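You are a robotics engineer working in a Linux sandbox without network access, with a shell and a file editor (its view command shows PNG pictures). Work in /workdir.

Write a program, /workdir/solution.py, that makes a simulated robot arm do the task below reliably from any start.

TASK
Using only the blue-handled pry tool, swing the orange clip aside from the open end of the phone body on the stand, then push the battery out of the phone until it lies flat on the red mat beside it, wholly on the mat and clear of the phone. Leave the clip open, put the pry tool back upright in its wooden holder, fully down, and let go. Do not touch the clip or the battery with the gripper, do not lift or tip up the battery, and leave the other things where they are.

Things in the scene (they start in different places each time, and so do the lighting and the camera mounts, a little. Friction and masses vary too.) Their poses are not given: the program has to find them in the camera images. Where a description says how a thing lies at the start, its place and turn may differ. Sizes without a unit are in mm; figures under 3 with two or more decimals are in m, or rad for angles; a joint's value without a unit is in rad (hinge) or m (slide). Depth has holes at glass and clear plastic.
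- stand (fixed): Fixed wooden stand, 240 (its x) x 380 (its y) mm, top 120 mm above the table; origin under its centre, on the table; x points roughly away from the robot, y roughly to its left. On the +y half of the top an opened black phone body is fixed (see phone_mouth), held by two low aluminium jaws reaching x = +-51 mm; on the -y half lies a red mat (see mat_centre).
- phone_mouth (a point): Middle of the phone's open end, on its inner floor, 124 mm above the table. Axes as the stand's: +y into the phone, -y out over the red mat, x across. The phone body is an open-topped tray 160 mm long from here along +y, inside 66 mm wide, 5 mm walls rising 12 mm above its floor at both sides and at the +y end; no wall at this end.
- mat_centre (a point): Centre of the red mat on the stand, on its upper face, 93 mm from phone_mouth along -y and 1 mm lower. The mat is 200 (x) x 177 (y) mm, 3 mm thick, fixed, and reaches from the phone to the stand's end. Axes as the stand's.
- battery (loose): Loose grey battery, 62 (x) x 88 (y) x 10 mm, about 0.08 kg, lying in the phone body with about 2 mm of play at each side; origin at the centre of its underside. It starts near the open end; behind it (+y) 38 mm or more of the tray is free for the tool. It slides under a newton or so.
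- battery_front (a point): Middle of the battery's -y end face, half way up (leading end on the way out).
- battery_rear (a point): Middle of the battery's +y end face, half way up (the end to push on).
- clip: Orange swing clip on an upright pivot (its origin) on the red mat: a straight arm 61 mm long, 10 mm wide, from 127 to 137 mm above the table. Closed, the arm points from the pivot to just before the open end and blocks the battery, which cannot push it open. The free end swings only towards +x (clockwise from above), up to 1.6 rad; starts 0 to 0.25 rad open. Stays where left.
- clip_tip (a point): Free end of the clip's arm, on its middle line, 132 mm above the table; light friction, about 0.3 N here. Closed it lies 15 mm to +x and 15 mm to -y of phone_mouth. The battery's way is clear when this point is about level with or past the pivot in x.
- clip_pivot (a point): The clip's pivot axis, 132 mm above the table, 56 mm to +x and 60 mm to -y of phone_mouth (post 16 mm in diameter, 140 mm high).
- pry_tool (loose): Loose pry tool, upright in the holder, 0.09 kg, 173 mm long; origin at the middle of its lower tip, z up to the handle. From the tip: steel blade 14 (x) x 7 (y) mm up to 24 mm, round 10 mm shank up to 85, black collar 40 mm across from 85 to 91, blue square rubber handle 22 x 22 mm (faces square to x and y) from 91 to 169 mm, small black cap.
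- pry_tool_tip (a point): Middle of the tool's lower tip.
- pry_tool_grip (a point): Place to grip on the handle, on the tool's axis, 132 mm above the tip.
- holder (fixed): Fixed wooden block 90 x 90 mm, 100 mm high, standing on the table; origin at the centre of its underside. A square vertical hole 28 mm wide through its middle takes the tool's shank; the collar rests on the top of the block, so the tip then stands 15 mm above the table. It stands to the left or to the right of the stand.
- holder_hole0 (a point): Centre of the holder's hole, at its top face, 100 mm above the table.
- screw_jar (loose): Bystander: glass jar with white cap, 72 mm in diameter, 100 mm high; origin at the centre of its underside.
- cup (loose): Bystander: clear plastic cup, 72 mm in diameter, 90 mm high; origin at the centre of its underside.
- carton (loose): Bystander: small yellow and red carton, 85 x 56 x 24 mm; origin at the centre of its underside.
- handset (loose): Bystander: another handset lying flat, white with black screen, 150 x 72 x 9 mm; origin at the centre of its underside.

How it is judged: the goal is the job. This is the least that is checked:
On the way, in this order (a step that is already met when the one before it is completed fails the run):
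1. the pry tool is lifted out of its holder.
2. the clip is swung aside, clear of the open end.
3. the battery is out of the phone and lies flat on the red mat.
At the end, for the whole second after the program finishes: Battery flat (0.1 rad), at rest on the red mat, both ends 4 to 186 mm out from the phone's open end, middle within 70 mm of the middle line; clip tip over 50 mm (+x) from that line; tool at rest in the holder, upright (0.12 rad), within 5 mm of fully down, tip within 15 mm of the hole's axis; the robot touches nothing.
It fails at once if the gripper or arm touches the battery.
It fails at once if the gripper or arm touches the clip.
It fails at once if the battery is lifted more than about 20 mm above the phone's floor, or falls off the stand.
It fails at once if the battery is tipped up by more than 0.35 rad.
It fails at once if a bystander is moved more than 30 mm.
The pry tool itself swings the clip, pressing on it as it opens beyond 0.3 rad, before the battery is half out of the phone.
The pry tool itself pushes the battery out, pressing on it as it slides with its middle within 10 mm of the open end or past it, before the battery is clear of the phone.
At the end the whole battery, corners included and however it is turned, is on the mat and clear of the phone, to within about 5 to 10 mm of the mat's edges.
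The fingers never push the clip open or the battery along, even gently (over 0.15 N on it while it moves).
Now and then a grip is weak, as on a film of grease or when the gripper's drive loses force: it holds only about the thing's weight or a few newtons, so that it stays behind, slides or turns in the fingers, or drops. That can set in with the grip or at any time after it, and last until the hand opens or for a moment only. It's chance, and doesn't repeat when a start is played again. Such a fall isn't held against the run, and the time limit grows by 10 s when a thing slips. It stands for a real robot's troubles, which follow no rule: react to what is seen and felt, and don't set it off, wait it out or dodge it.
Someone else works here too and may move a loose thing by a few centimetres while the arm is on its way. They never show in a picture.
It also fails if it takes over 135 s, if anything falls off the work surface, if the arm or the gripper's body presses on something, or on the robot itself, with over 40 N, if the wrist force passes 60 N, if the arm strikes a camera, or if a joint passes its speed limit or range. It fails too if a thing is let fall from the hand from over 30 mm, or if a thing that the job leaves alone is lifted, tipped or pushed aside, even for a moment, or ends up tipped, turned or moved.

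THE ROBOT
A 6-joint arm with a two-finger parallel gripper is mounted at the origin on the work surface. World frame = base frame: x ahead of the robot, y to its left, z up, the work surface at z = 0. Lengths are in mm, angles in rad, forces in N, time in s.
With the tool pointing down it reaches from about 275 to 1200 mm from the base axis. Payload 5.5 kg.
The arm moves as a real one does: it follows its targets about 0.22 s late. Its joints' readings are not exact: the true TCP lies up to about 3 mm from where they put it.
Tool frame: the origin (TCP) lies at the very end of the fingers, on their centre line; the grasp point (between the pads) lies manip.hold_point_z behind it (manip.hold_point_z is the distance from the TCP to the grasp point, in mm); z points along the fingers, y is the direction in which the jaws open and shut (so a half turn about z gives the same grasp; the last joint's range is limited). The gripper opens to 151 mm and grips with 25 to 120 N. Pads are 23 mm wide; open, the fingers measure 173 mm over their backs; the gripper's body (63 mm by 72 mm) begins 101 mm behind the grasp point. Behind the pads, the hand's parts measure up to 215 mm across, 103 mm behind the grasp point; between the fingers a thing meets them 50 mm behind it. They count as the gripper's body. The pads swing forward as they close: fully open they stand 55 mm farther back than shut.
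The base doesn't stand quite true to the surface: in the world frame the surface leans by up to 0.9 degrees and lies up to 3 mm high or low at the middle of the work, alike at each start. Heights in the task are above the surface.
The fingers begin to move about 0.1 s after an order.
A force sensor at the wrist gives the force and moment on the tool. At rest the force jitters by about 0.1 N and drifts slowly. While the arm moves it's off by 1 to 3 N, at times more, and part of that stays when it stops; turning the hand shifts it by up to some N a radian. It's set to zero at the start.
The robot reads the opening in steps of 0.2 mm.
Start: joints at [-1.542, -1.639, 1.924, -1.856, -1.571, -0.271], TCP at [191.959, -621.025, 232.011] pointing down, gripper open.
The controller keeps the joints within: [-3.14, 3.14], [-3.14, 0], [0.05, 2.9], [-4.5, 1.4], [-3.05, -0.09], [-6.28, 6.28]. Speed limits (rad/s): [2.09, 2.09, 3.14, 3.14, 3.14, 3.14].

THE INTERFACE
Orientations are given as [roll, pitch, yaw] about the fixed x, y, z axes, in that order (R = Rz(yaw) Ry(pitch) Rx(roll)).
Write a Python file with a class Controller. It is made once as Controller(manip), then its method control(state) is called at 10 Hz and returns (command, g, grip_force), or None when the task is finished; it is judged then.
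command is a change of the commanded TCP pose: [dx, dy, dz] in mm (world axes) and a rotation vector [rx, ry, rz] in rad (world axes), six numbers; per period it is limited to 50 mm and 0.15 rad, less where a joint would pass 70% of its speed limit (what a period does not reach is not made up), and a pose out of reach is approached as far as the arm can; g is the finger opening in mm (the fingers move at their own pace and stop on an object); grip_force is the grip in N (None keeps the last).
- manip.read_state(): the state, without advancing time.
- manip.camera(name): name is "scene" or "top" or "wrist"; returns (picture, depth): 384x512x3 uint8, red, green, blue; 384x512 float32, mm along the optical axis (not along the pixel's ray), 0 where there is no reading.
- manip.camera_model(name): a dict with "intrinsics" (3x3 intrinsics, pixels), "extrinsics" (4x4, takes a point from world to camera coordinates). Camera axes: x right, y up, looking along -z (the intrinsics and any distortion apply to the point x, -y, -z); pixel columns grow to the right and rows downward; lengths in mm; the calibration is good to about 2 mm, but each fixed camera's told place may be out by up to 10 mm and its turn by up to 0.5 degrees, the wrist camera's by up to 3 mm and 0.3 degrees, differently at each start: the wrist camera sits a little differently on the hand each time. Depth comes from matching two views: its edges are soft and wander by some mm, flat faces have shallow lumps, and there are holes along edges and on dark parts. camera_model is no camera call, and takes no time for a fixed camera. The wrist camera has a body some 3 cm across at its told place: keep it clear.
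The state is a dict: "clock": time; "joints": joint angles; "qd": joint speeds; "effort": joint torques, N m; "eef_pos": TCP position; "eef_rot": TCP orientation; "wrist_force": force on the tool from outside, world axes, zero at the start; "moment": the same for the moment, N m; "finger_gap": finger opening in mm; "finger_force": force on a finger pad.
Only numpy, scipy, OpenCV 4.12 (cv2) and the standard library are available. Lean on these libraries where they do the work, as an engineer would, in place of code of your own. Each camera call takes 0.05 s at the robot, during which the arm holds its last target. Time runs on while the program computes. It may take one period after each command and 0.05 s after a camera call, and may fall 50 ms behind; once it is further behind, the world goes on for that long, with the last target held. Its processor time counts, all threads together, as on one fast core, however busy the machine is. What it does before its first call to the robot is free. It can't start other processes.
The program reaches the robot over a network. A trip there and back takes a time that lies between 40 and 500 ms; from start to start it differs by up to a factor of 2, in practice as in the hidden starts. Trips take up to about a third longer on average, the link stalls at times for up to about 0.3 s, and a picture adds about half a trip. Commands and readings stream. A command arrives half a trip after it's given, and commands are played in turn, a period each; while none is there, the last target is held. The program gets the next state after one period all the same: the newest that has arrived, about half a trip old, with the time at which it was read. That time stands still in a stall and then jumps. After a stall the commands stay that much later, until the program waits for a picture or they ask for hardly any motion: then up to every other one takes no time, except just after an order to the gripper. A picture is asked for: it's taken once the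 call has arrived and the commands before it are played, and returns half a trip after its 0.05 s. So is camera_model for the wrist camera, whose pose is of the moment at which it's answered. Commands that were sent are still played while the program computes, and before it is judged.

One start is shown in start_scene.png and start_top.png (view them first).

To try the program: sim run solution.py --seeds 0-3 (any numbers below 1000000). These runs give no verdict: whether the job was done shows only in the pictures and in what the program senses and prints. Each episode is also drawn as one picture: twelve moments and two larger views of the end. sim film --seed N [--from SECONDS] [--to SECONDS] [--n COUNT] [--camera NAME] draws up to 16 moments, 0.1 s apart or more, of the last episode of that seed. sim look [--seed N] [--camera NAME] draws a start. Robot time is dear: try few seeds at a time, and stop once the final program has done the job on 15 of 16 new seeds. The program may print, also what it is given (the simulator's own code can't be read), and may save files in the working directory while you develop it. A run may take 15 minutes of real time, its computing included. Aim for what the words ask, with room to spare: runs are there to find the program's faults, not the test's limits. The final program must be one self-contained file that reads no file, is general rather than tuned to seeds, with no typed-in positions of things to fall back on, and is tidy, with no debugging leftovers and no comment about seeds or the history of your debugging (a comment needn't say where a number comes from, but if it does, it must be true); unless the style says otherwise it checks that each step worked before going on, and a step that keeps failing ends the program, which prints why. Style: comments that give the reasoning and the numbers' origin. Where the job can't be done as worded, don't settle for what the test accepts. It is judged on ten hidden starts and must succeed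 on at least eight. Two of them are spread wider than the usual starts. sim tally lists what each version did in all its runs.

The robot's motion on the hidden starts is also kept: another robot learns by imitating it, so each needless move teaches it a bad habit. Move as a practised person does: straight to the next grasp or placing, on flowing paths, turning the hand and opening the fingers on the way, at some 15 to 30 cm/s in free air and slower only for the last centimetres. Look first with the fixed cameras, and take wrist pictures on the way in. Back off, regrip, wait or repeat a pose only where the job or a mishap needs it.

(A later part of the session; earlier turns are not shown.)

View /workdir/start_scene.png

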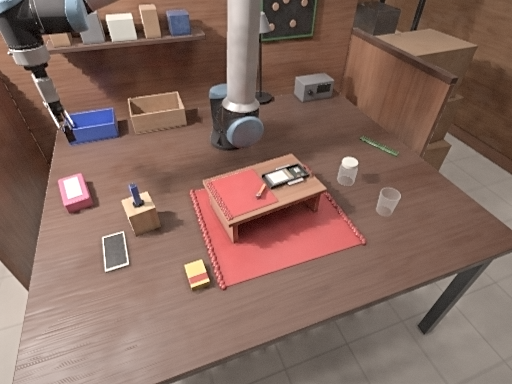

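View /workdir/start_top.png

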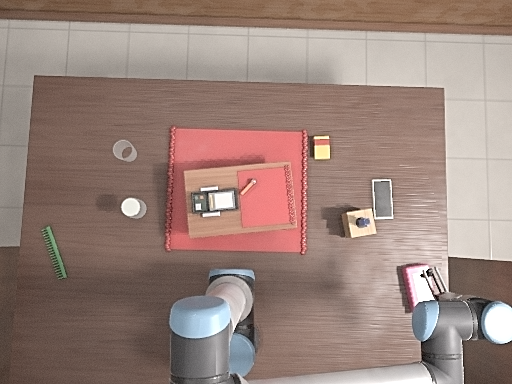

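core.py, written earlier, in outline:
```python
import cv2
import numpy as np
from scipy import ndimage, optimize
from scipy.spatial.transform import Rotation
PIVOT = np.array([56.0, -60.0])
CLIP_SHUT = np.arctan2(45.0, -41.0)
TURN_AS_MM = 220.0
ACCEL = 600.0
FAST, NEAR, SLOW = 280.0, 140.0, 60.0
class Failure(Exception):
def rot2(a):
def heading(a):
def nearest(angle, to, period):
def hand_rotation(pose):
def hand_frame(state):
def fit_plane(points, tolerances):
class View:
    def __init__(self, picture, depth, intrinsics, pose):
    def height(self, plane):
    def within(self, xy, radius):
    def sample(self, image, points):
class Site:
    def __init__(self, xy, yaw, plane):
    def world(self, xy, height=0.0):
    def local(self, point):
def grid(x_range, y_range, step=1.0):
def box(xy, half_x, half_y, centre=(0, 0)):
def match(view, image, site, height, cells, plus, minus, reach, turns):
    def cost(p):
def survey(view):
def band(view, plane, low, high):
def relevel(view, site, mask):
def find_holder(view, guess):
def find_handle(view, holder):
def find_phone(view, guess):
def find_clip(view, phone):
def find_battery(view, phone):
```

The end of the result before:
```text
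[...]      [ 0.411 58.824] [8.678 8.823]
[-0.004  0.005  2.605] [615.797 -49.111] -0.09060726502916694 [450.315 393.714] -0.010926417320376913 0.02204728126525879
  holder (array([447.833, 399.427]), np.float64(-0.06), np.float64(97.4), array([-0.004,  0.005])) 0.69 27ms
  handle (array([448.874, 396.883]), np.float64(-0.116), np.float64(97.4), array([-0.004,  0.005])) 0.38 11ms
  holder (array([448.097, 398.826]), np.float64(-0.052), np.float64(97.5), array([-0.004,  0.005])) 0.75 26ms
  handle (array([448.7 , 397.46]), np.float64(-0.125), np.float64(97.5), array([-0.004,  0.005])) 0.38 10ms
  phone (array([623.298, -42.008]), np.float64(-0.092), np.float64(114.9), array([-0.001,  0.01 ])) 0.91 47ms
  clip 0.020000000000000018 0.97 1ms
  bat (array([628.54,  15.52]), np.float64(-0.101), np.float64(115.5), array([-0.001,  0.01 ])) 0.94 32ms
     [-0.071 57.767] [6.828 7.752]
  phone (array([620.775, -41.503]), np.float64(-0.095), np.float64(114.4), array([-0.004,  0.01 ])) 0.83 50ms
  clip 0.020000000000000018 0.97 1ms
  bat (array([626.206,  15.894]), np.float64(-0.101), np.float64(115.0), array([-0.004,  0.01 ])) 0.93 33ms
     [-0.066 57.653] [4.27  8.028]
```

```bash
cd /workdir; cat > ctl.py <<'E'

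class Controller:
    def __init__(self, manip):
        self.manip = manip
        self.gap, self.force = 60.0, 60.0
        self.steps = self.job()

    def control(self, state):
        self.state = state
        try:
            return next(self.steps, None)
        except Failure as why:
            print("Stopped:", why)
            return None

    def step(self, pose):
        turn = (hand_rotation(pose) * hand_rotation(self.pose).inv()).as_rotvec()
        command = np.r_[pose[:3] - self.pose[:3], turn]
        self.pose = np.array(pose)
        return command, self.gap, self.force

    def move(self, *legs):
        for pose in plan(self.pose, legs):
            yield self.step(pose)

    def wait(self, periods):
        for _ in range(periods):
            yield self.step(self.pose)

    def fixed_view(self, name):
        model = self.manip.camera_model(name)
        return View(*self.manip.camera(name), model["intrinsics"], np.linalg.inv(model["extrinsics"]))

    def look(self):
        yield from self.wait(3)
        images = self.manip.camera("wrist")
        self.state = self.manip.read_state()
        return View(*images, self.wrist_k, hand_frame(self.state) @ self.wrist_mount)

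    def tip_at(self, point, yaw):
        return np.r_[point - hand_rotation([0, 0, 0, yaw, 0]).apply(self.tip), yaw, 0]

    def job(self):
        self.pose = np.r_[self.state["eef_pos"], self.state["eef_rot"][2], 0.0]
        model = self.manip.camera_model("wrist")
        self.wrist_k = model["intrinsics"]
        self.wrist_mount = np.linalg.inv(model["extrinsics"] @ hand_frame(self.state))
        table, stand, holder = survey(self.fixed_view("top"))
        yield from self.move((np.r_[holder.world((0, 0), 125), holder.yaw, 0], FAST, 0))
        view = yield from self.look()
        holder, s1 = find_holder(view, holder)
        handle, s2 = find_handle(view, holder)
        yaw = nearest(handle.yaw, 0, np.pi / 2)
        print("holder", holder.xy, holder.yaw, handle.xy, handle.yaw, s1, s2)
        yield from self.move((np.r_[handle.world((0, 0), 98), yaw, 0], NEAR, 20), (np.r_[handle.world((0, 0), 29), yaw, 0], NEAR, 0))
        self.gap = 0
        for _ in range(20):
            yield from self.wait(1)
            if self.state["finger_force"] > 10:
                break
        self.tip = np.array([0, 0, 114.0])
        yield from self.move((self.tip_at(handle.world((0, 0), 70), yaw), 200, 50), (self.tip_at(stand.world((10, -45), 45), stand.yaw), FAST, 0))
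        view = yield from self.look()
        phone, s1 = find_phone(view, stand)
        angle, s2 = find_clip(view, phone)
        print("phone", phone.xy, phone.yaw, s1, angle, s2)
        arc = [PIVOT + 42 * heading(CLIP_SHUT - a) for a in np.linspace(angle - 0.55, 0.9, 5)]
        y = phone.yaw
        at = lambda xy, h: self.tip_at(phone.world(xy, h), y)
        battery, s = find_battery(view, phone)
        b = phone.local(battery.xy)
        yield from self.move((at(arc[0], 26), NEAR, 10), (at(arc[0], 8), SLOW, 5), *[(at(p, 8), SLOW + 20, 10) for p in arc[1:-1]], (at(arc[-1], 8), SLOW, 1),
                             (at(arc[-1] + [-5, 0], 45), NEAR, 15), (at((0, b[1] + 60), 40), 220, 0))
        view = yield from self.look()
        phone, s1 = find_phone(view, stand)
        angle, s2 = find_clip(view, phone)
        battery, s = find_battery(view, phone)
        b = phone.local(battery.xy)
        print("phone", phone.xy, phone.yaw, s1, angle, s2, b, s)
        yield from self.move((at((0, b[1] + 60), 22), NEAR, 8), (at((0, b[1] + 60), 8), SLOW, 4), (at((0, b[1] + 42), 8), SLOW, 5), (at((0, -33), 8), 110, 0))
        view = yield from self.look()
        battery, s = find_battery(view, phone)
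        print(phone.local(battery.xy), battery.yaw - phone.yaw, s)
        yield from self.move((at((0, -26), 55), NEAR, 20), (self.tip_at(holder.world((0, 0), 55), holder.yaw), FAST, 25), (self.tip_at(holder.world((0, 0), 25), holder.yaw), NEAR, 0))
        view = yield from self.look()
        yield from self.move((self.tip_at(holder.world((0, 0), -65), holder.yaw), NEAR, 1), (self.tip_at(holder.world((0, 0), -84), holder.yaw), SLOW, 0))
        yield from self.wait(2)
        view = yield from self.look()
        self.gap = 60
        yield from self.wait(4)
        yield from self.move((self.pose + [0, 0, 95, 0, 0], 200, 0))
        view = yield from self.look()
E
cat > wrap.py <<'E'

import pickle, os, time as _t
_Base = Controller
class _M:
    def __init__(s, m): s.m=m; s.pics=[]; s.hold_point_z=m.hold_point_z; s.models={}
    def read_state(s): return s.m.read_state()
    def camera_model(s, n): r=s.m.camera_model(n); s.models[n]=r; return r
    def camera(s, n):
        r=s.m.camera(n); s.pics.append((n, r, s.m.read_state())); return r
class Controller(_Base):
    def __init__(s, m):
        super().__init__(_M(m)); s._log=[]
    def control(s, st):
        try: c=super().control(st)
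        except Exception:
            import traceback; print(traceback.format_exc()); c=None
        s._log.append((st, s.pose.copy(), s.gap, len(s.manip.pics)))
        if c is None:
            i=0
            while os.path.exists(f'data/r{i}.pkl'): i+=1
            print('saved r%d'%i, 'clock', st['clock'])
            pickle.dump(dict(log=s._log,pics=s.manip.pics,models=s.manip.models,mount=s.wrist_mount),open(f'data/r{i}.pkl','wb'))
        return c
E
cat core.py ctl.py wrap.py > dev.py; sim run dev.py --seeds 0-2
```

```text
seed 0: ran (25.2 s, 0.19 s of it while the program computed)
  peaks (forces smoothed over 0.04 s; joint_speed as a share of its limit): {'wrist_N': 14.64, 'joint_speed': 0.25}
  printed:
    holder [ 457.52299337 -381.66459103] 0.24309258352594143 [ 457.42337058 -383.68808455] 0.13384100459361412 0.6665429472923279 0.3880763053894043
    phone [518.44643476  25.01227692] -0.2047933053017754 0.8567206263542175 0.16000000000000006 0.9600903
    phone [516.06485663  27.0891249 ] -0.19927597936172373 0.6944208145141602 1.1 0.9554053 [ 0.23231205 64.8872984 ] 0.937086820602417
    [  1.85452775 -80.12874196] -0.012230556799225967 0.9082850217819214
    saved r1 clock 23.1417
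seed 1: ran (29.3 s, 0.15 s of it while the program computed)
  peaks (forces smoothed over 0.04 s; joint_speed as a share of its limit): {'wrist_N': 14.61, 'joint_speed': 0.37}
  printed:
    holder [517.32146062 379.8863748 ] -0.12390864079176 [516.39157932 379.75223063] -0.15213970339442887 0.6451194882392883 0.3637511730194092
    phone [607.18703226  30.21622164] 0.17111165205699896 0.7783700227737427 0.20000000000000004 0.9625576
    phone [604.34504444  35.2974629 ] 0.1706607127960123 0.7004917860031128 1.12 0.96689767 [ 0.53823264 60.11538369] 0.9161861538887024
    [  0.72783412 -76.94187775] -0.008079594017093905 0.8803187012672424
    saved r2 clock 26.9
seed 2: ran (11.08 s)
  peaks (forces smoothed over 0.04 s; joint_speed as a share of its limit): {'wrist_N': 13.16, 'joint_speed': 0.19}
  printed:
    holder [ 584.81599793 -368.02775145] -0.07842106152012264 [ 586.5070675  -366.24679888] -0.024689494304759016 0.3703410029411316 0.2879979610443115
    Stopped: surface out of view
    saved r0 clock 8.825
seed 0 drawn, picture: /workdir/pics/film_7_0.png
seed 1 drawn, picture: /workdir/pics/film_7_1.png
seed 2 drawn, picture: /workdir/pics/film_7_2.png
3 run
```

```bash
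cd /workdir; cat > v3.py <<'E'
import pickle,sys
from core import *
np.set_printoptions(precision=1,suppress=True,linewidth=170)
def load(i):
    d=pickle.load(open(f'data/r{i}.pkl','rb')); vs=[]
    for n,r,st in d['pics']:
        m=d['models'][n]
        v=View(*r,m['intrinsics'],hand_frame(st)@d['mount'] if n=='wrist' else np.linalg.inv(m['extrinsics'])); v.name=n; v.st=st; v.depth=r[1]; v.hand=hand_frame(st); vs.append(v)
    return d,vs
if __name__=='__main__':
    rows=[]
    for i in sys.argv[1:]:
        d,vs=load(i); r=[]
        for v in [v for v in vs if v.name=='wrist'][:6]:
            z=((v.points-v.hand[:3,3])@v.hand[:3,:3])[...,2]
            c=cv2.applyColorMap(np.clip((z+70)/200*255,0,255).astype(np.uint8),cv2.COLORMAP_JET); c[~v.valid]=0
            r.append(np.vstack([cv2.resize(a[130:270,175:285],None,fx=2.5,fy=2.5,interpolation=cv2.INTER_CUBIC) for a in (v.rgb[...,::-1].astype(np.uint8),c)]))
        r+= [0*r[0]]*(6-len(r)); rows.append(np.hstack(r))
    cv2.imwrite('pics/a0.png',np.vstack(rows))
E
python3 v3.py 1 0; python3 - <<'E'
from v3 import *
d,vs=load(0)
for st,p,g,n in d['log'][22:]: print(round(st['clock'],2),st['eef_pos'],p[:3],st['wrist_force'],round(st['finger_gap'],1),round(st['finger_force'],1),g,n)
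E
```

View /workdir/pics/a0.png

View /workdir/pics/film_7_0.png

View /workdir/pics/film_7_2.png

```text
3.12 [ 455.  -446.8  234.6] [ 582.4 -360.7  235.8] [-0.  -0.2 -0. ] 59.9 0.0 60.0 1
3.23 [ 475.3 -433.2  234.8] [ 584.6 -359.3  235.8] [ 0.2 -0.8 -0.2] 59.9 0.0 60.0 1
3.32 [ 493.9 -420.8  235.1] [ 584.6 -359.3  235.8] [ 0.6 -0.8 -0.1] 59.9 0.0 60.0 1
3.41 [ 512.4 -408.5  235.2] [ 584.6 -359.3  235.8] [-0.4  0.3  0.5] 59.9 0.0 60.0 1
3.53 [ 536.4 -392.3  235.5] [ 584.6 -359.3  235.8] [1.7 0.8 0.5] 59.9 0.0 60.0 1
3.62 [ 551.7 -382.   235.7] [ 584.7 -359.7  233.5] [ 0.2 -0.5 -0.1] 59.9 0.0 60.0 2
4.46 [ 584.5 -359.3  235.8] [ 585.1 -361.   226.4] [0.  0.1 0.2] 59.9 0.0 60.0 2
4.56 [ 584.6 -359.3  235.9] [ 585.6 -363.1  215.1] [0.1 0.1 0.3] 59.9 0.0 60.0 2
4.66 [ 584.6 -359.3  235.8] [ 586.1 -364.9  202.8] [0.1 0.2 0.3] 59.9 0.0 60.0 2
4.73 [ 584.6 -359.3  235.8] [ 586.4 -365.9  190.1] [0.1 0.2 0.3] 59.9 0.0 60.0 2
4.84 [ 584.6 -359.3  235.8] [ 586.5 -366.2  177.2] [0.1 0.3 0.2] 59.9 0.0 60.0 2
4.96 [ 584.6 -359.4  235.3] [ 586.5 -366.2  164.2] [-0.2  0.1 -0. ] 59.9 0.0 60.0 2
5.05 [ 584.8 -359.8  233.6] [ 586.5 -366.2  151.3] [-0.4  0.2  0.4] 59.9 0.0 60.0 2
5.16 [ 585.1 -360.8  228.3] [ 586.5 -366.2  139. ] [-0.3 -0.1  0.7] 59.9 0.0 60.0 2
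5.26 [ 585.6 -362.3  220. ] [ 586.5 -366.2  131.3] [0.4 0.3 0.9] 59.9 0.0 60.0 2
5.36 [ 586.  -363.9  209.4] [ 586.5 -366.2  128.8] [-0.   0.4 -0. ] 59.9 0.0 60.0 2
5.46 [ 586.3 -365.1  197.6] [ 586.5 -366.2  128.8] [-0.3 -0.3  0. ] 59.9 0.0 0 2
5.53 [ 586.4 -365.6  189.3] [ 586.5 -366.2  128.8] [-1.   0.1  0.2] 59.9 0.0 0 2
5.66 [ 586.6 -366.2  172.5] [ 586.5 -366.2  128.8] [-0.3  0.  -0.5] 59.9 0.0 0 2
5.76 [ 586.7 -366.3  159.7] [ 586.5 -366.2  128.8] [ 0.5 -0.5  0.4] 59.9 0.0 0 2
5.82 [ 586.6 -366.3  152.6] [ 586.5 -366.2  128.8] [ 0.2  0.1 -0.8] 59.9 0.0 0 2
5.95 [ 586.5 -366.2  139.4] [ 586.5 -366.2  128.8] [-0.3  0.1 -0.9] 59.9 0.0 0 2
6.05 [ 586.4 -366.2  133.6] [ 586.5 -366.2  128.8] [-0.5  0.3 -0.2] 54.9 0.0 0 2
6.16 [ 586.4 -366.2  130.7] [ 586.5 -366.2  128.8] [ 0.1  0.3 -0.3] 37.6 0.0 0 2
6.25 [ 586.5 -366.2  129.6] [ 586.5 -366.2  128.8] [ 0.2 -1.   0.4] 23.0 0.6 0 2
6.36 [ 586.9 -366.6  129.8] [ 586.5 -366.2  131.6] [-1.1  1.4 10.3] 20.2 60.8 0 2
6.42 [ 586.9 -366.7  129.8] [ 586.5 -366.2  140. ] [-1.7  1.9 11.8] 20.2 61.0 0 2
6.53 [ 587.  -366.7  129.8] [ 586.5 -366.2  154.1] [-1.7  1.9 12.4] 20.2 61.1 0 2
6.66 [ 587.  -366.7  129.8] [ 586.5 -366.2  172.9] [-1.8  1.9 12.7] 20.2 61.1 0 2
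6.74 [ 587.  -366.8  129.8] [ 586.5 -366.2  192.2] [-1.9  2.  12.8] 20.2 61.1 0 2
6.86 [ 587.  -366.7  129.8] [ 586.5 -366.2  211.6] [-1.9  2.1 12.9] 20.2 61.1 0 2
6.96 [ 586.9 -366.6  130. ] [ 586.5 -366.2  230.9] [ 0.5 -0.1  2.6] 20.2 59.8 0 2
7.05 [ 586.4 -366.1  131.3] [ 586.4 -364.5  250.7] [-0.1  0.4 -1.7] 20.2 59.6 0 2
7.15 [ 586.3 -366.1  136.9] [ 585.7 -356.7  268.3] [ 0.7  0.1 -1.4] 20.2 59.6 0 2
7.25 [ 586.4 -366.1  147.3] [ 584.5 -342.9  279.6] [-0.3 -0.1 -1.4] 20.2 59.6 0 2
7.36 [ 586.5 -366.3  163.4] [ 582.7 -321.8  284.9] [-0.2  0.4 -1.1] 20.2 59.6 0 2
7.46 [ 586.7 -366.5  180.8] [ 580.4 -295.3  285.9] [ 0.3 -0.3 -1.2] 20.2 59.6 0 2
7.55 [ 586.8 -366.6  197.7] [ 578.1 -268.5  286.7] [ 0.5  0.  -0.7] 20.2 59.6 0 2
7.65 [ 586.9 -366.3  216.8] [ 575.8 -241.7  287.5] [-0.  -0.5 -0.8] 20.2 59.6 0 2
7.75 [ 586.7 -364.7  235.9] [ 573.5 -214.8  288.3] [ 0.1 -0.6 -1.7] 20.2 59.6 0 2
7.86 [ 586.3 -358.8  255. ] [ 571.2 -188.   289.1] [-1.  -1.3 -0.2] 20.2 59.6 0 2
7.92 [ 585.8 -353.1  263.6] [ 568.9 -161.2  289.9] [-0.2 -1.5  0.2] 20.2 59.6 0 2
8.05 [ 584.2 -332.5  277.1] [ 566.7 -136.2  290.6] [ 0.  -0.5  0.6] 20.2 59.6 0 2
8.14 [ 582.6 -312.8  281.9] [ 565.1 -116.7  291.2] [ 0.  -0.6  0.2] 20.2 59.6 0 2
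8.26 [ 580.2 -284.1  285. ] [ 563.9 -102.8  291.6] [ 0.2  0.1 -1.1] 20.2 59.6 0 2
8.33 [ 578.7 -264.7  286.3] [563.2 -94.5 291.9] [ 0.1  0.1 -0.3] 20.2 59.6 0 2
8.44 [ 576.3 -236.1  287.6] [562.9 -91.7 292. ] [ 0.8 -1.1 -1. ] 20.2 59.6 0 2
8.56 [ 573.7 -205.   288.6] [562.9 -91.7 292. ] [ 0.5  0.  -1.6] 20.2 59.6 0 2
8.64 [ 571.8 -182.9  289.4] [562.9 -91.7 292. ] [ 1.2 -0.5 -1.1] 20.2 59.6 0 2
8.75 [ 569.4 -155.7  290.1] [562.9 -91.7 292. ] [ 0.9  0.6 -1.8] 20.2 59.6 0 2
8.82 [ 567.8 -139.   290.6] [562.9 -91.7 292. ] [-0.5  0.3 -0.9] 20.2 59.6 0 3
```

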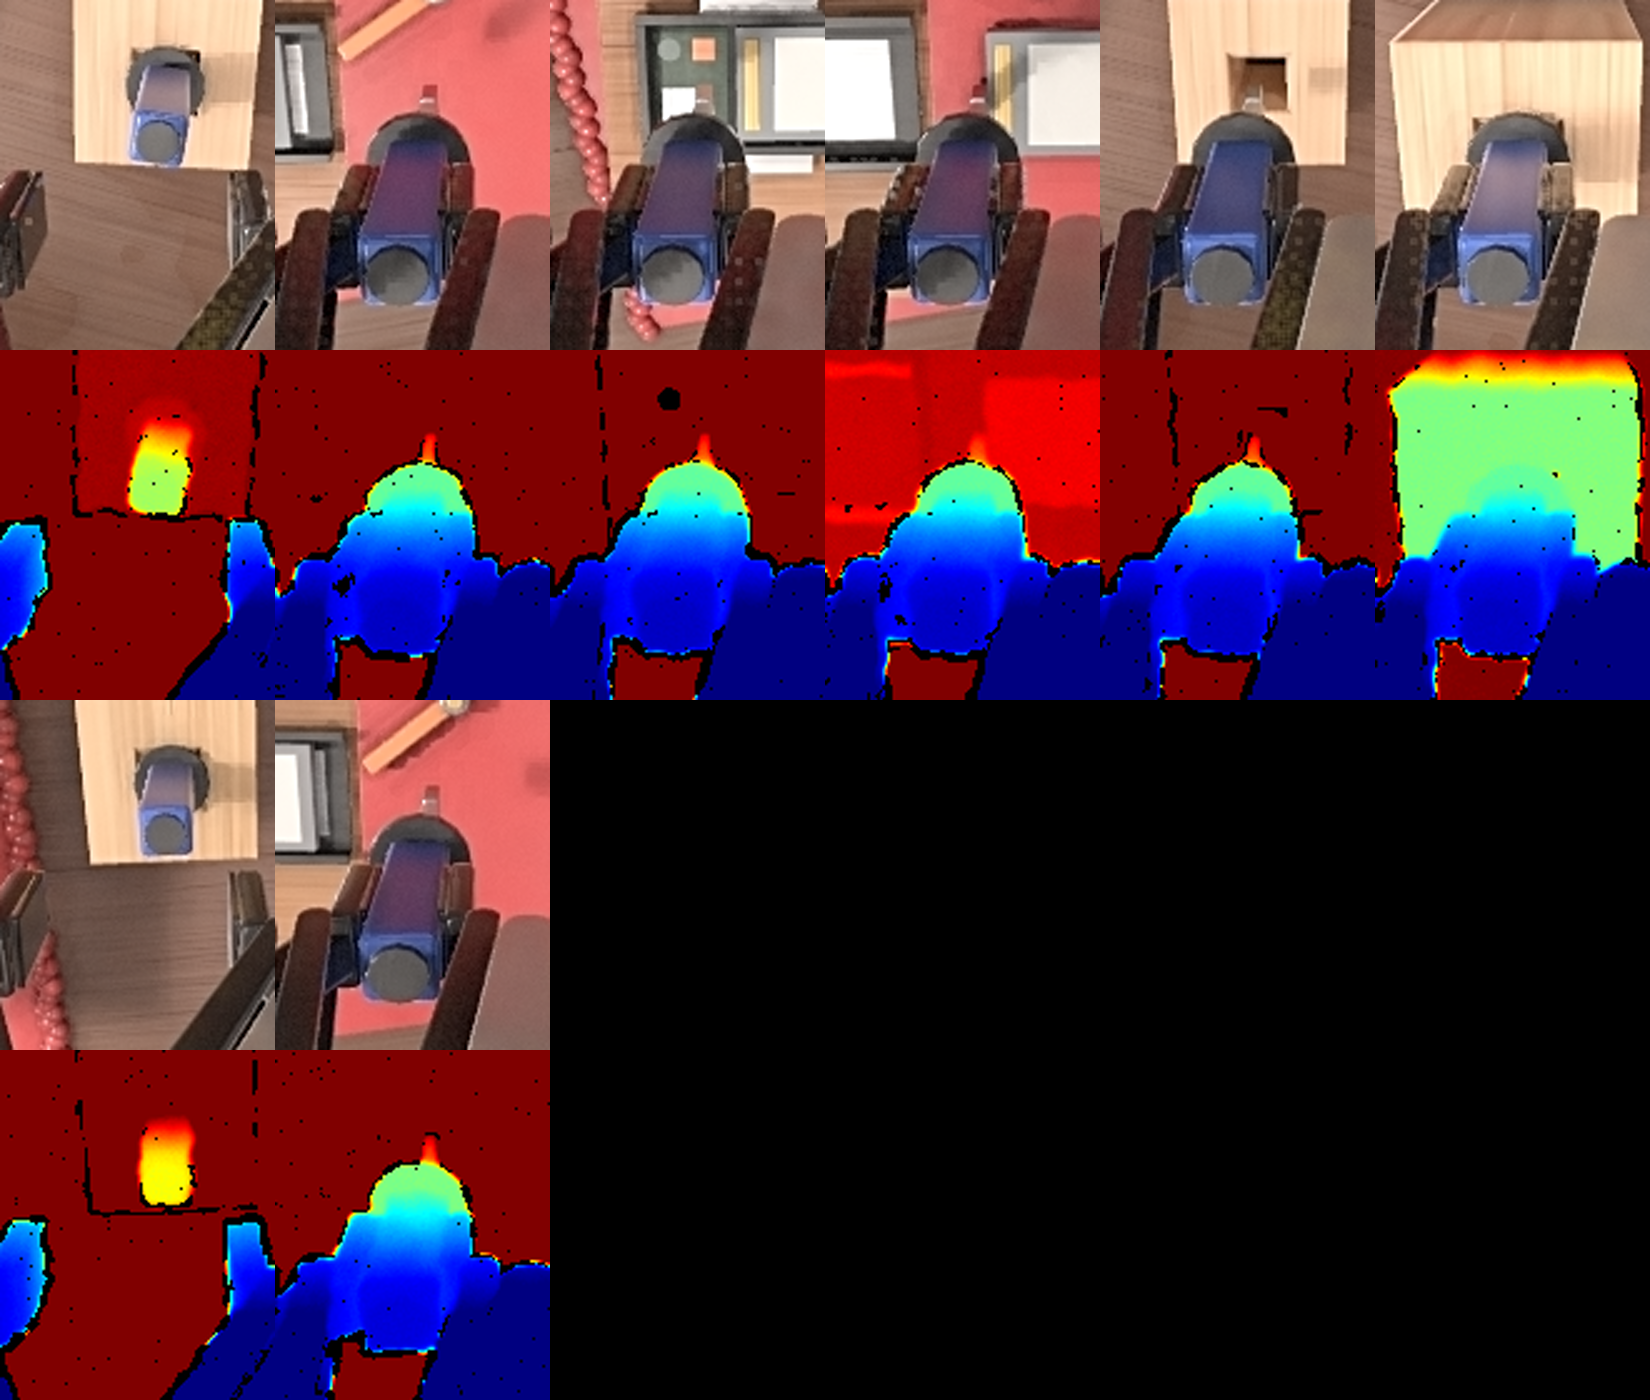

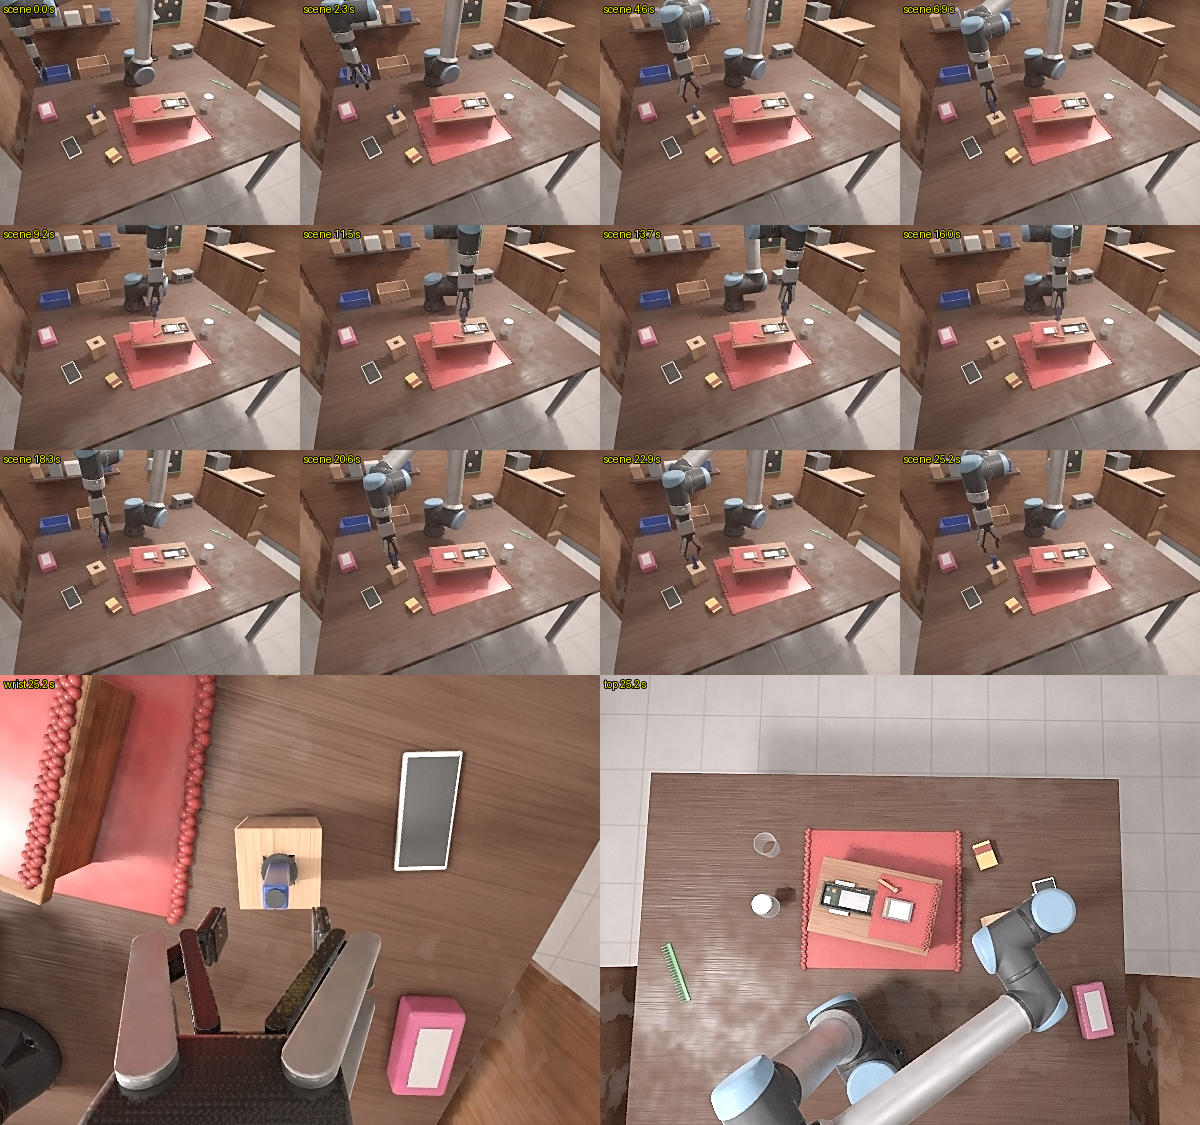

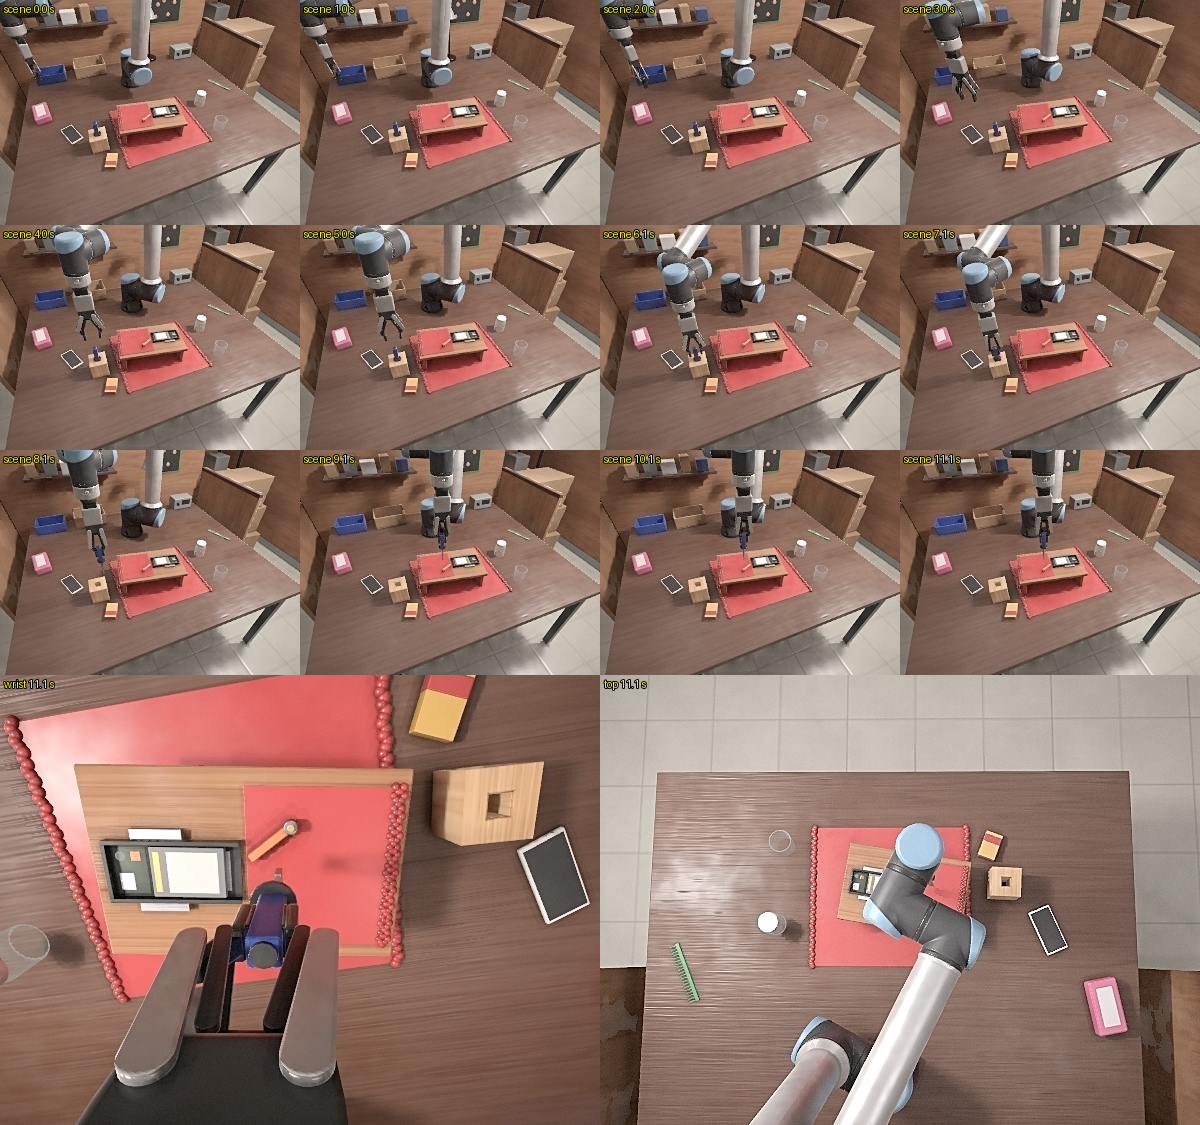

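```bash
cd /workdir; cat >> core.py <<'E'

TOOL_PARTS = np.array([(7, 0, 24), (5, 24, 85), (20, 85, 91), (11, 91, 169), (9, 169, 173)], float)

def tool_distance(across, along):
    half, low, high = TOOL_PARTS.T
    u = abs(across)[..., None] - half
    a = abs(along[..., None] - (low + high) / 2) - (high - low) / 2
    return (np.hypot(np.maximum(u, 0), np.maximum(a, 0)) + np.minimum(np.maximum(u, a), 0)).min(-1)

def find_hold(view, hand, ground):
    near = view.within(hand[:2, 3], 170) & (view.height(ground) > 0)
    local = (view.points[near] - hand[:3, 3]) @ hand[:3, :3]
    local = local[(local[:, 2] > -70) & (local[:, 2] < 160)]
    slab = local[abs(local[:, 1]) < 6]
    if len(slab) < 100:
        return None
    _, first = np.unique(np.round(slab[:, [0, 2]] / 1.5), axis=0, return_index=True)
    slab = slab[first]
    def coords(points, offset, reach, tilt):
        x, z = points[:, 0], points[:, 2] + 18
        return x * np.cos(tilt) - z * np.sin(tilt) - offset, reach - x * np.sin(tilt) - z * np.cos(tilt)
    trials = np.stack(np.meshgrid([-5, 0, 5], np.arange(105, 180, 6.0), np.arange(-1.2, 1.21, 0.1)), -1).reshape(-1, 3)
    misfit = np.minimum(abs(tool_distance(*coords(slab[::4], *trials.T[..., None]))), 6).mean(1)
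    fit = optimize.least_squares(lambda p: tool_distance(*coords(slab, *p)), trials[misfit.argmin()], loss="cauchy", f_scale=0.7, x_scale=[1, 1, 0.02])
    offset, reach, tilt = fit.x
    across, along = coords(local, *fit.x)
    collar = (abs(along - 90) < 3) & (across > 12) & (across < 22) & (abs(local[:, 1]) < 24)
    side = local[collar, 1].mean() if collar.sum() > 20 else 0.0
    tip = np.array([offset * np.cos(tilt) + reach * np.sin(tilt), side, reach * np.cos(tilt) - offset * np.sin(tilt) - 18])
    return tip, tilt, np.mean(abs(fit.fun) < 1.5), fit.x, len(slab)
E
cat > t2.py <<'E'
from v3 import *
import time
np.set_printoptions(precision=3)
for i in sys.argv[1:]:
    d,vs=load(i)
    table,stand,holder=survey(vs[0]); print(table,holder.world((0,0)),stand.world((0,0)))
    for v in vs[2:-1] if len(vs)>3 else vs[2:]:
        t=time.time(); print(find_hold(v,v.hand,np.array([0,0,138.])),v.st['eef_pos'],round(time.time()-t,3))
E
python3 t2.py 0 1 2
```

```text
[ 0.001  0.008 13.052] [ 584.596 -359.263  110.841] [560.229 -45.647 133.316]
(array([ -3.576,   0.57 , 121.837]), np.float64(0.0031056746518447636), np.float64(0.6425855513307985), array([ -4.01 , 139.825,   0.003]), 263) [562.874 -91.796 291.863] 0.033
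[-0.006  0.006  1.6  ] [ 452.597 -378.733   96.814] [514.034  15.438 118.68 ]
(array([ -2.286,   1.597, 116.832]), np.float64(-0.006519017033295035), np.float64(0.6245059288537549), array([ -1.407, 134.844,  -0.007]), 253) [514.524 -30.839 277.334] 0.021
(array([ -2.224,   0.543, 116.773]), np.float64(-0.006301627538354539), np.float64(0.6600790513833992), array([ -1.374, 134.785,  -0.006]), 253) [543.987 147.77  276.15 ] 0.02
(array([ -1.879,   1.338, 116.741]), np.float64(-0.004024477434288192), np.float64(0.751219512195122), array([ -1.336, 134.747,  -0.004]), 205) [509.526  -5.005 240.2  ] 0.019
(array([ -2.945,   1.483, 116.487]), np.float64(-0.01115489415644983), np.float64(0.8368421052631579), array([ -1.444, 134.511,  -0.011]), 190) [ 457.494 -381.536  236.273] 0.017
(array([ -2.35 ,   0.   , 116.919]), np.float64(-0.007828073756898661), np.float64(0.8584905660377359), array([ -1.293, 134.933,  -0.008]), 106) [ 457.629 -381.804  127.414] 0.014
[-0.004  0.013 -7.814] [510.854 389.382  95.118] [602.858  38.276 110.285]
(array([ -1.606,  -1.546, 116.831]), np.float64(-0.014630556712789273), np.float64(0.731404958677686), array([  0.367, 134.84 ,  -0.015]), 242) [620.536  -4.089 268.581] 0.019
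(array([ -0.794,  -1.168, 116.892]), np.float64(-0.007788857555911951), np.float64(0.6968503937007874), array([  0.257, 134.894,  -0.008]), 254) [586.876 147.652 276.629] 0.02
(array([ -0.463,  -1.396, 116.817]), np.float64(-0.005016473337669771), np.float64(0.7844036697247706), array([  0.213, 134.817,  -0.005]), 218) [609.859   2.953 241.89 ] 0.02
(array([ -0.173,  -1.887, 116.973]), np.float64(-0.003586203604293105), np.float64(0.7631578947368421), array([  0.311, 134.972,  -0.004]), 228) [517.248 379.834 241.529] 0.018
(array([ -0.723,   0.   , 116.959]), np.float64(-0.007316828740524314), np.float64(0.8782608695652174), array([  0.264, 134.961,  -0.007]), 115) [517.461 379.927 132.768] 0.013
```

```bash
cd /workdir; cat > t3.py <<'E'
from v3 import *
np.set_printoptions(precision=1)
for i in (1,2):
    d,vs=load(i)
    table,stand,holder=survey(vs[0])
    for k in (1,5,6,7):
        h,s=find_holder(vs[k],holder); print(k,h.world((0,0)),h.yaw,s,vs[k].st['eef_pos'],vs[k].st['wrist_force'],np.abs(vs[k].st['qd']).max())
    for k in (2,3,4):
        h,s=find_phone(vs[k],stand); print(k,h.world((0,0)),h.yaw,s,vs[k].st['eef_pos'],vs[k].st['wrist_force'],np.abs(vs[k].st['qd']).max())
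d,vs=load(1)
for st,p,g,n in d['log'][50::2]: print(round(st['clock'],2),st['eef_pos'],p[:3],st['wrist_force'],st['moment']*100,round(st['finger_gap'],1),round(st['finger_force'],1),g,n)
E
python3 t3.py
```

```text
1 [ 457.5 -381.7   97.2] 0.24309258352594143 0.6665429472923279 [ 452.5 -378.9  221.8] [-1.  -0.4 -0.2] 0.00343752569181883
5 [ 456.5 -382.1   96.1] 0.24512557110611977 0.5990819931030273 [ 457.5 -381.5  236.3] [-0.9 -0.2 -0.9] 0.003541499590562676
6 [ 457.3 -382.7   97. ] 0.23252989104408991 0.5238140821456909 [ 457.6 -381.8  127.4] [-1.3  0.5  3.7] 0.0007436854351153498
7 [ 457.2 -382.4   98.3] 0.24608108731732414 0.689586341381073 [ 457.5 -381.7  222. ] [-0.9 -0.6 -0. ] 0.003961140781305923
2 [518.4  25.  120.4] -0.2047933053017754 0.8567206263542175 [514.5 -30.8 277.3] [-0.6 -0.3 -0.9] 0.004898402282247837
3 [516.1  27.1 118.7] -0.19927597936172373 0.6944208145141602 [544.  147.8 276.2] [-0.6 -0.1 -0.8] 0.004357335805154581
4 [517.8  22.  120.1] -0.19919980848745897 0.8649747967720032 [509.5  -5.  240.2] [-0.6  0.4 -0.9] 0.003548608934979529
1 [517.3 379.9 102.5] -0.12390864079176 0.6451194882392883 [510.8 389.2 220.1] [ 0.3  0.5 -0.1] 0.0014808463582714623
5 [517.1 381.5 101.6] -0.1479110310655716 0.5763858556747437 [517.2 379.8 241.5] [ 0.2  0.6 -0.6] 0.001466630897205306
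6 [517.8 379.  102. ] -0.12695034229939642 0.523082971572876 [517.5 379.9 132.8] [-0.5 -0.1  3.3] 0.0015147895433044554
7 [516.9 378.5 103.8] -0.1474390920043391 0.6567039489746094 [517.3 379.9 227.5] [0.2 0.6 0. ] 0.003075697303868189
2 [607.2  30.2 121.2] 0.17111165205699896 0.7783700227737427 [620.5  -4.1 268.6] [ 0.1  0.8 -0.9] 0.002961026815812275
3 [604.3  35.3 120.4] 0.1706607127960123 0.7004917860031128 [586.9 147.7 276.6] [ 0.1  0.7 -0.9] 0.0014832438966654697
4 [607.1  31.3 121.1] 0.17264725385953225 0.8034831285476685 [609.9   3.  241.9] [ 0.2  0.9 -0.8] 0.002001625961438539
6.39 [ 457.8 -384.2  127.4] [ 457.4 -383.7  210.3] [-0.3 -1.   4. ] [-15.8 -10.5  -0.1] 20.4 59.6 0 2
6.57 [ 457.3 -383.5  132.6] [ 457.8 -381.6  249.9] [-1.4 -0.8 -2.1] [0.4 4.3 1.1] 20.2 59.6 0 2
6.78 [ 457.5 -383.8  158.7] [ 461.4 -359.2  276.7] [-1.1 -0.8 -1.8] [-1.4  3.6  0.5] 20.2 59.6 0 2
6.99 [ 457.7 -384.1  195.1] [ 469.1 -311.7  280.4] [-0.5 -0.6 -0.8] [-1.   4.1  0.1] 20.2 59.6 0 2
7.18 [ 458.1 -382.5  231.7] [ 477.7 -258.8  279.8] [-1.3 -0.5 -0.2] [-13.1   5.2   1. ] 20.2 59.6 0 2
7.39 [ 460.8 -366.8  264.5] [ 486.2 -205.8  279.3] [-1.3 -1.1  1.3] [-21.1   5.9   0.5] 20.2 59.6 0 2
7.59 [ 467.1 -329.3  277.3] [ 494.8 -152.9  278.7] [-0.9 -0.9 -0.7] [-8.9  4.5  0.3] 20.2 59.6 0 2
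7.79 [ 475.3 -279.6  279.6] [503.4 -99.9 278.1] [-0.7  0.  -0.5] [-2.6  3.5  2. ] 20.2 59.6 0 2
7.99 [ 483.9 -227.3  279.5] [510.6 -55.6 277.7] [-2.1 -1.  -1.1] [0.3 0.9 1. ] 20.2 59.6 0 2
8.18 [ 491.8 -178.9  279. ] [514.2 -33.4 277.4] [-1.6  0.4 -0.7] [-2.   4.3  0.3] 20.2 59.6 0 2
8.39 [ 501.1 -121.8  278.4] [514.6 -30.7 277.4] [-0.6 -0.5 -0. ] [2.3 2.9 1.6] 20.2 59.6 0 2
8.58 [508.1 -76.5 277.9] [514.6 -30.7 277.4] [-0.5  0.6 -1.7] [13.8  0.1  2. ] 20.2 59.6 0 2
9.45 [514.5 -30.7 277.3] [520.7 -25.5 269. ] [-0.7 -0.2 -0.9] [1.9 5.1 1.2] 20.2 59.6 0 3
9.66 [514.5 -30.6 277.3] [527.5 -19.8 251.3] [-0.7 -0.4 -0.9] [-0.8  5.1 -0.6] 20.2 59.6 0 3
9.86 [514.8 -30.5 277.1] [530.8 -16.7 241.7] [-1.  -0.4 -0.6] [-1.7  6.4 -0. ] 20.2 59.6 0 3
10.06 [519.1 -27.1 271.2] [543.6  -7.6 241.8] [-0.8  0.3 -0.2] [-3.   8.8  1.1] 20.2 59.6 0 3
10.26 [525.2 -21.9 257.1] [558.7  -3.7 241.9] [-1.1  0.2 -1.4] [ 3.8 -0.3  0.7] 20.2 59.6 0 3
10.46 [529.6 -17.8 245.9] [571.9  -5.  241.8] [-0.9 -0.3 -1.7] [-3.5  9.7  2.1] 20.2 59.6 0 3
10.67 [539.9 -10.5 242.5] [575.3  -5.7 247.9] [-1.7 -1.  -0.1] [-26.3  69.7  -0.5] 20.2 59.7 0 3
10.87 [553.7  -5.6 241.9] [571.9  -3.6 271.8] [-2.5 -0.6 -1. ] [-5.4 70.7  0.3] 20.2 59.7 0 3
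11.06 [566.4  -4.9 241.7] [567.   18.6 278.4] [-1.6  0.3 -0.9] [14.9 67.3 -1.1] 20.2 59.6 0 3
11.27 [573.1  -5.4 246.8] [559.7  59.9 277.7] [-1.2  0.1 -1.6] [15.2 24.1 -0.7] 20.2 59.6 0 3
11.45 [572.7  -3.7 262.6] [552.1 102.5 277. ] [-0.5 -1.2 -1.4] [-10.7   0.8  -0.3] 20.2 59.6 0 3
11.66 [568.9  12.4 275. ] [546.  136.6 276.4] [-0.4 -1.7  0.1] [-17.6   1.3  -1.2] 20.2 59.6 0 3
11.87 [562.4  48.1 277.3] [544.  148.  276.2] [-1.6 -0.8 -0.8] [-5.   3.5  0.4] 20.2 59.6 0 3
12.07 [555.2  88.8 277.1] [544.  148.  276.2] [-0.4 -0.2 -1.2] [3.  2.4 0.1] 20.2 59.6 0 3
12.27 [548.7 123.9 276.6] [543.6 148.2 273.5] [-1.   0.9 -1.2] [13.3  7.2  0.8] 20.2 59.6 0 4
13.12 [543.9 148.  276.1] [541.  149.4 254.5] [-0.5 -0.2 -0.9] [-0.2  3.7  0.5] 20.2 59.6 0 4
13.32 [543.9 148.  276.1] [540.4 147.6 242.9] [-0.5 -0.4 -0.8] [-0.1  4.3 -0.2] 20.2 59.6 0 4
13.52 [543.6 148.2 273. ] [538.1 136.4 242.3] [-0.9  0.3 -0.3] [-0.6  3.   0.3] 20.2 59.6 0 4
13.72 [541.9 149.  260. ] [534.7 119.1 242.1] [-1.   0.3 -1.1] [1.  5.1 2.1] 20.2 59.6 0 4
13.92 [540.5 147.6 247.7] [530.5  98.5 241.8] [-1.1 -0.1 -1.5] [6.9 4.  1.8] 20.2 59.6 0 4
14.12 [538.7 139.5 243.3] [526.3  77.8 241.5] [-0.5  0.1 -0.8] [ 6.5  4.5 -0.2] 20.2 59.6 0 4
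14.31 [536.  125.7 242.3] [522.1  57.2 241.2] [-0.7  0.7 -0.6] [17.4  0.5  1. ] 20.2 59.7 0 4
14.51 [532.2 106.5 241.9] [518.   36.5 240.9] [-0.5  0.3 -0.1] [12.5  2.3  2. ] 20.2 59.7 0 4
14.7 [528.3  87.  241.6] [513.8  15.8 240.6] [-0.6  0.2 -1.2] [12.6  0.1 -0.6] 20.2 59.7 0 4
14.91 [524.   65.5 241.3] [510.1  -2.5 240.3] [-1.2 -0.4 -1.5] [11.5  2.3  0.3] 20.2 59.7 0 4
15.09 [520.1  46.6 241. ] [509.5  -5.3 240.3] [-1.1  0.7 -0.8] [10.7  2.7  1.6] 20.2 59.7 0 4
15.31 [515.6  24.3 240.6] [509.5  -5.3 240.3] [-1.2  0.3 -1.2] [13.2  0.   2. ] 20.2 59.8 0 4
16.1 [509.5  -5.1 240.2] [509.9  -3.6 251.5] [-0.5  0.3 -0.8] [12.9  3.2  1.7] 20.2 59.8 0 5
16.29 [509.5  -5.2 240.2] [510.4  -1.5 277.5] [-0.7  0.3 -0.9] [13.5 -0.2  1.4] 20.2 59.8 0 5
16.49 [509.4  -5.1 240.6] [507.9 -20.3 286.2] [-0.7  0.1 -1.2] [2.2 5.1 1.5] 20.2 59.8 0 5
16.68 [509.6  -4.1 247.7] [502.  -62.5 283.8] [-1.3 -0.1 -1.7] [-0.9  5.7  0.2] 20.2 59.8 0 5
16.9 [510.2  -3.1 268.6] [ 494.7 -114.7  280.9] [ 0.2  0.6 -0.6] [ 9.9  0.9 -0.6] 20.2 59.8 0 5
17.08 [509.  -13.7 281.3] [ 487.4 -167.   278. ] [-0.4  0.4  0.6] [19.1  1.4 -0.5] 20.2 59.8 0 5
17.3 [504.5 -49.2 283.7] [ 480.2 -219.2  275.2] [-1.6  0.9 -0.8] [13.7  2.3  0.5] 20.2 59.8 0 5
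17.49 [498.7 -93.2 281.9] [ 472.9 -271.4  272.3] [-0.2  0.7 -1.8] [4.2 2.2 0.6] 20.2 59.8 0 5
17.68 [ 492.1 -141.6  279.4] [ 465.6 -323.6  269.4] [-1.8  0.6 -0.8] [1.9 3.9 2.1] 20.2 59.8 0 5
17.89 [ 484.7 -195.6  276.5] [ 459.8 -365.2  266.3] [-0.2  1.3 -0.9] [ 1.8  3.2 -0.4] 20.2 59.8 0 5
18.1 [ 477.1 -249.9  273.5] [ 457.6 -381.2  247.5] [-1.7 -0.5 -1. ] [-0.1  3.8  0.8] 20.2 59.8 0 5
18.3 [ 469.8 -301.8  270.7] [ 457.5 -381.7  236.2] [-0.1 -0.6 -0.6] [-3.5  4.2  0.4] 20.2 59.8 0 5
18.49 [ 463.4 -345.3  267.4] [ 457.5 -381.7  236.2] [-1.1 -1.3 -0.5] [-18.    6.4  -1.1] 20.2 59.8 0 5
18.69 [ 459.3 -371.9  255.3] [ 457.5 -381.7  233.4] [-1.  -1.2 -0.9] [-18.5   5.5   0.3] 20.2 59.8 0 6
19.48 [ 457.5 -381.6  236.1] [ 457.5 -381.7  212.1] [-0.9 -0.2 -1.1] [-2.   2.9  1.3] 20.2 59.8 0 6
19.68 [ 457.5 -381.6  236.1] [ 457.5 -381.7  185.1] [-0.8 -0.3 -0.9] [1.2 2.5 2.1] 20.2 59.8 0 6
19.88 [ 457.6 -381.7  233.4] [ 457.5 -381.7  158.2] [-1.2 -0.5 -0.4] [ 0.4  3.7 -0. ] 20.2 59.8 0 6
20.06 [ 457.7 -381.9  221.2] [ 457.5 -381.7  141.5] [-0.7 -0.5 -1. ] [0.2 2.4 0.4] 20.2 59.8 0 6
20.27 [ 457.7 -381.9  196.5] [ 457.5 -381.7  130. ] [-0.7 -1.1 -0.5] [-0.6  3.4  0.6] 20.2 59.8 0 6
20.48 [ 457.6 -381.8  169.3] [ 457.5 -381.7  127.2] [-1.2 -0.4 -0.9] [0.1 4.  0.4] 20.2 59.8 0 6
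20.68 [ 457.5 -381.7  148. ] [ 457.5 -381.7  127.2] [-0.4 -0.5 -1.7] [-0.4  4.7  1.3] 20.2 59.8 0 6
20.87 [ 457.5 -381.6  135.8] [ 457.5 -381.7  127.2] [-0.7 -0.4 -1.2] [0.1 3.4 1.4] 20.2 59.8 0 6
21.66 [ 457.6 -381.8  127.4] [ 457.5 -381.7  127.2] [-1.4  0.6  3.8] [41.1 25.2  0.7] 20.2 60.4 60 7
21.83 [ 457.6 -381.8  127.4] [ 457.5 -381.7  127.2] [-1.4  0.6  3.9] [42.1 26.7  2.7] 20.2 60.4 60 7
22.06 [ 457.6 -381.7  127.2] [ 457.5 -381.7  136.8] [-0.8 -0.2  0.2] [1.1 4.6 0.8] 27.8 0.0 60 7
22.26 [ 457.5 -381.7  127.2] [ 457.5 -381.7  165.7] [-0.8 -0.3  0.2] [-0.2  4.1  0.5] 59.1 0.0 60 7
22.46 [ 457.5 -381.6  127.6] [ 457.5 -381.7  200.4] [-0.8 -0.1 -0.3] [-0.2  3.3  1.1] 59.9 0.0 60 7
22.63 [ 457.4 -381.5  133.5] [ 457.5 -381.7  219.7] [-1.3 -0.8 -0.7] [-1.4  3.2  0.7] 59.9 0.0 60 7
22.86 [ 457.6 -381.8  157.6] [ 457.5 -381.7  222.2] [ 0.   0.1 -1. ] [-1.1  3.3  0.8] 59.9 0.0 60 7
23.03 [ 457.8 -382.1  185.1] [ 457.5 -381.7  222.2] [-1.4 -0.2  0.4] [-1.4  3.9  0.8] 59.9 0.0 60 7
```

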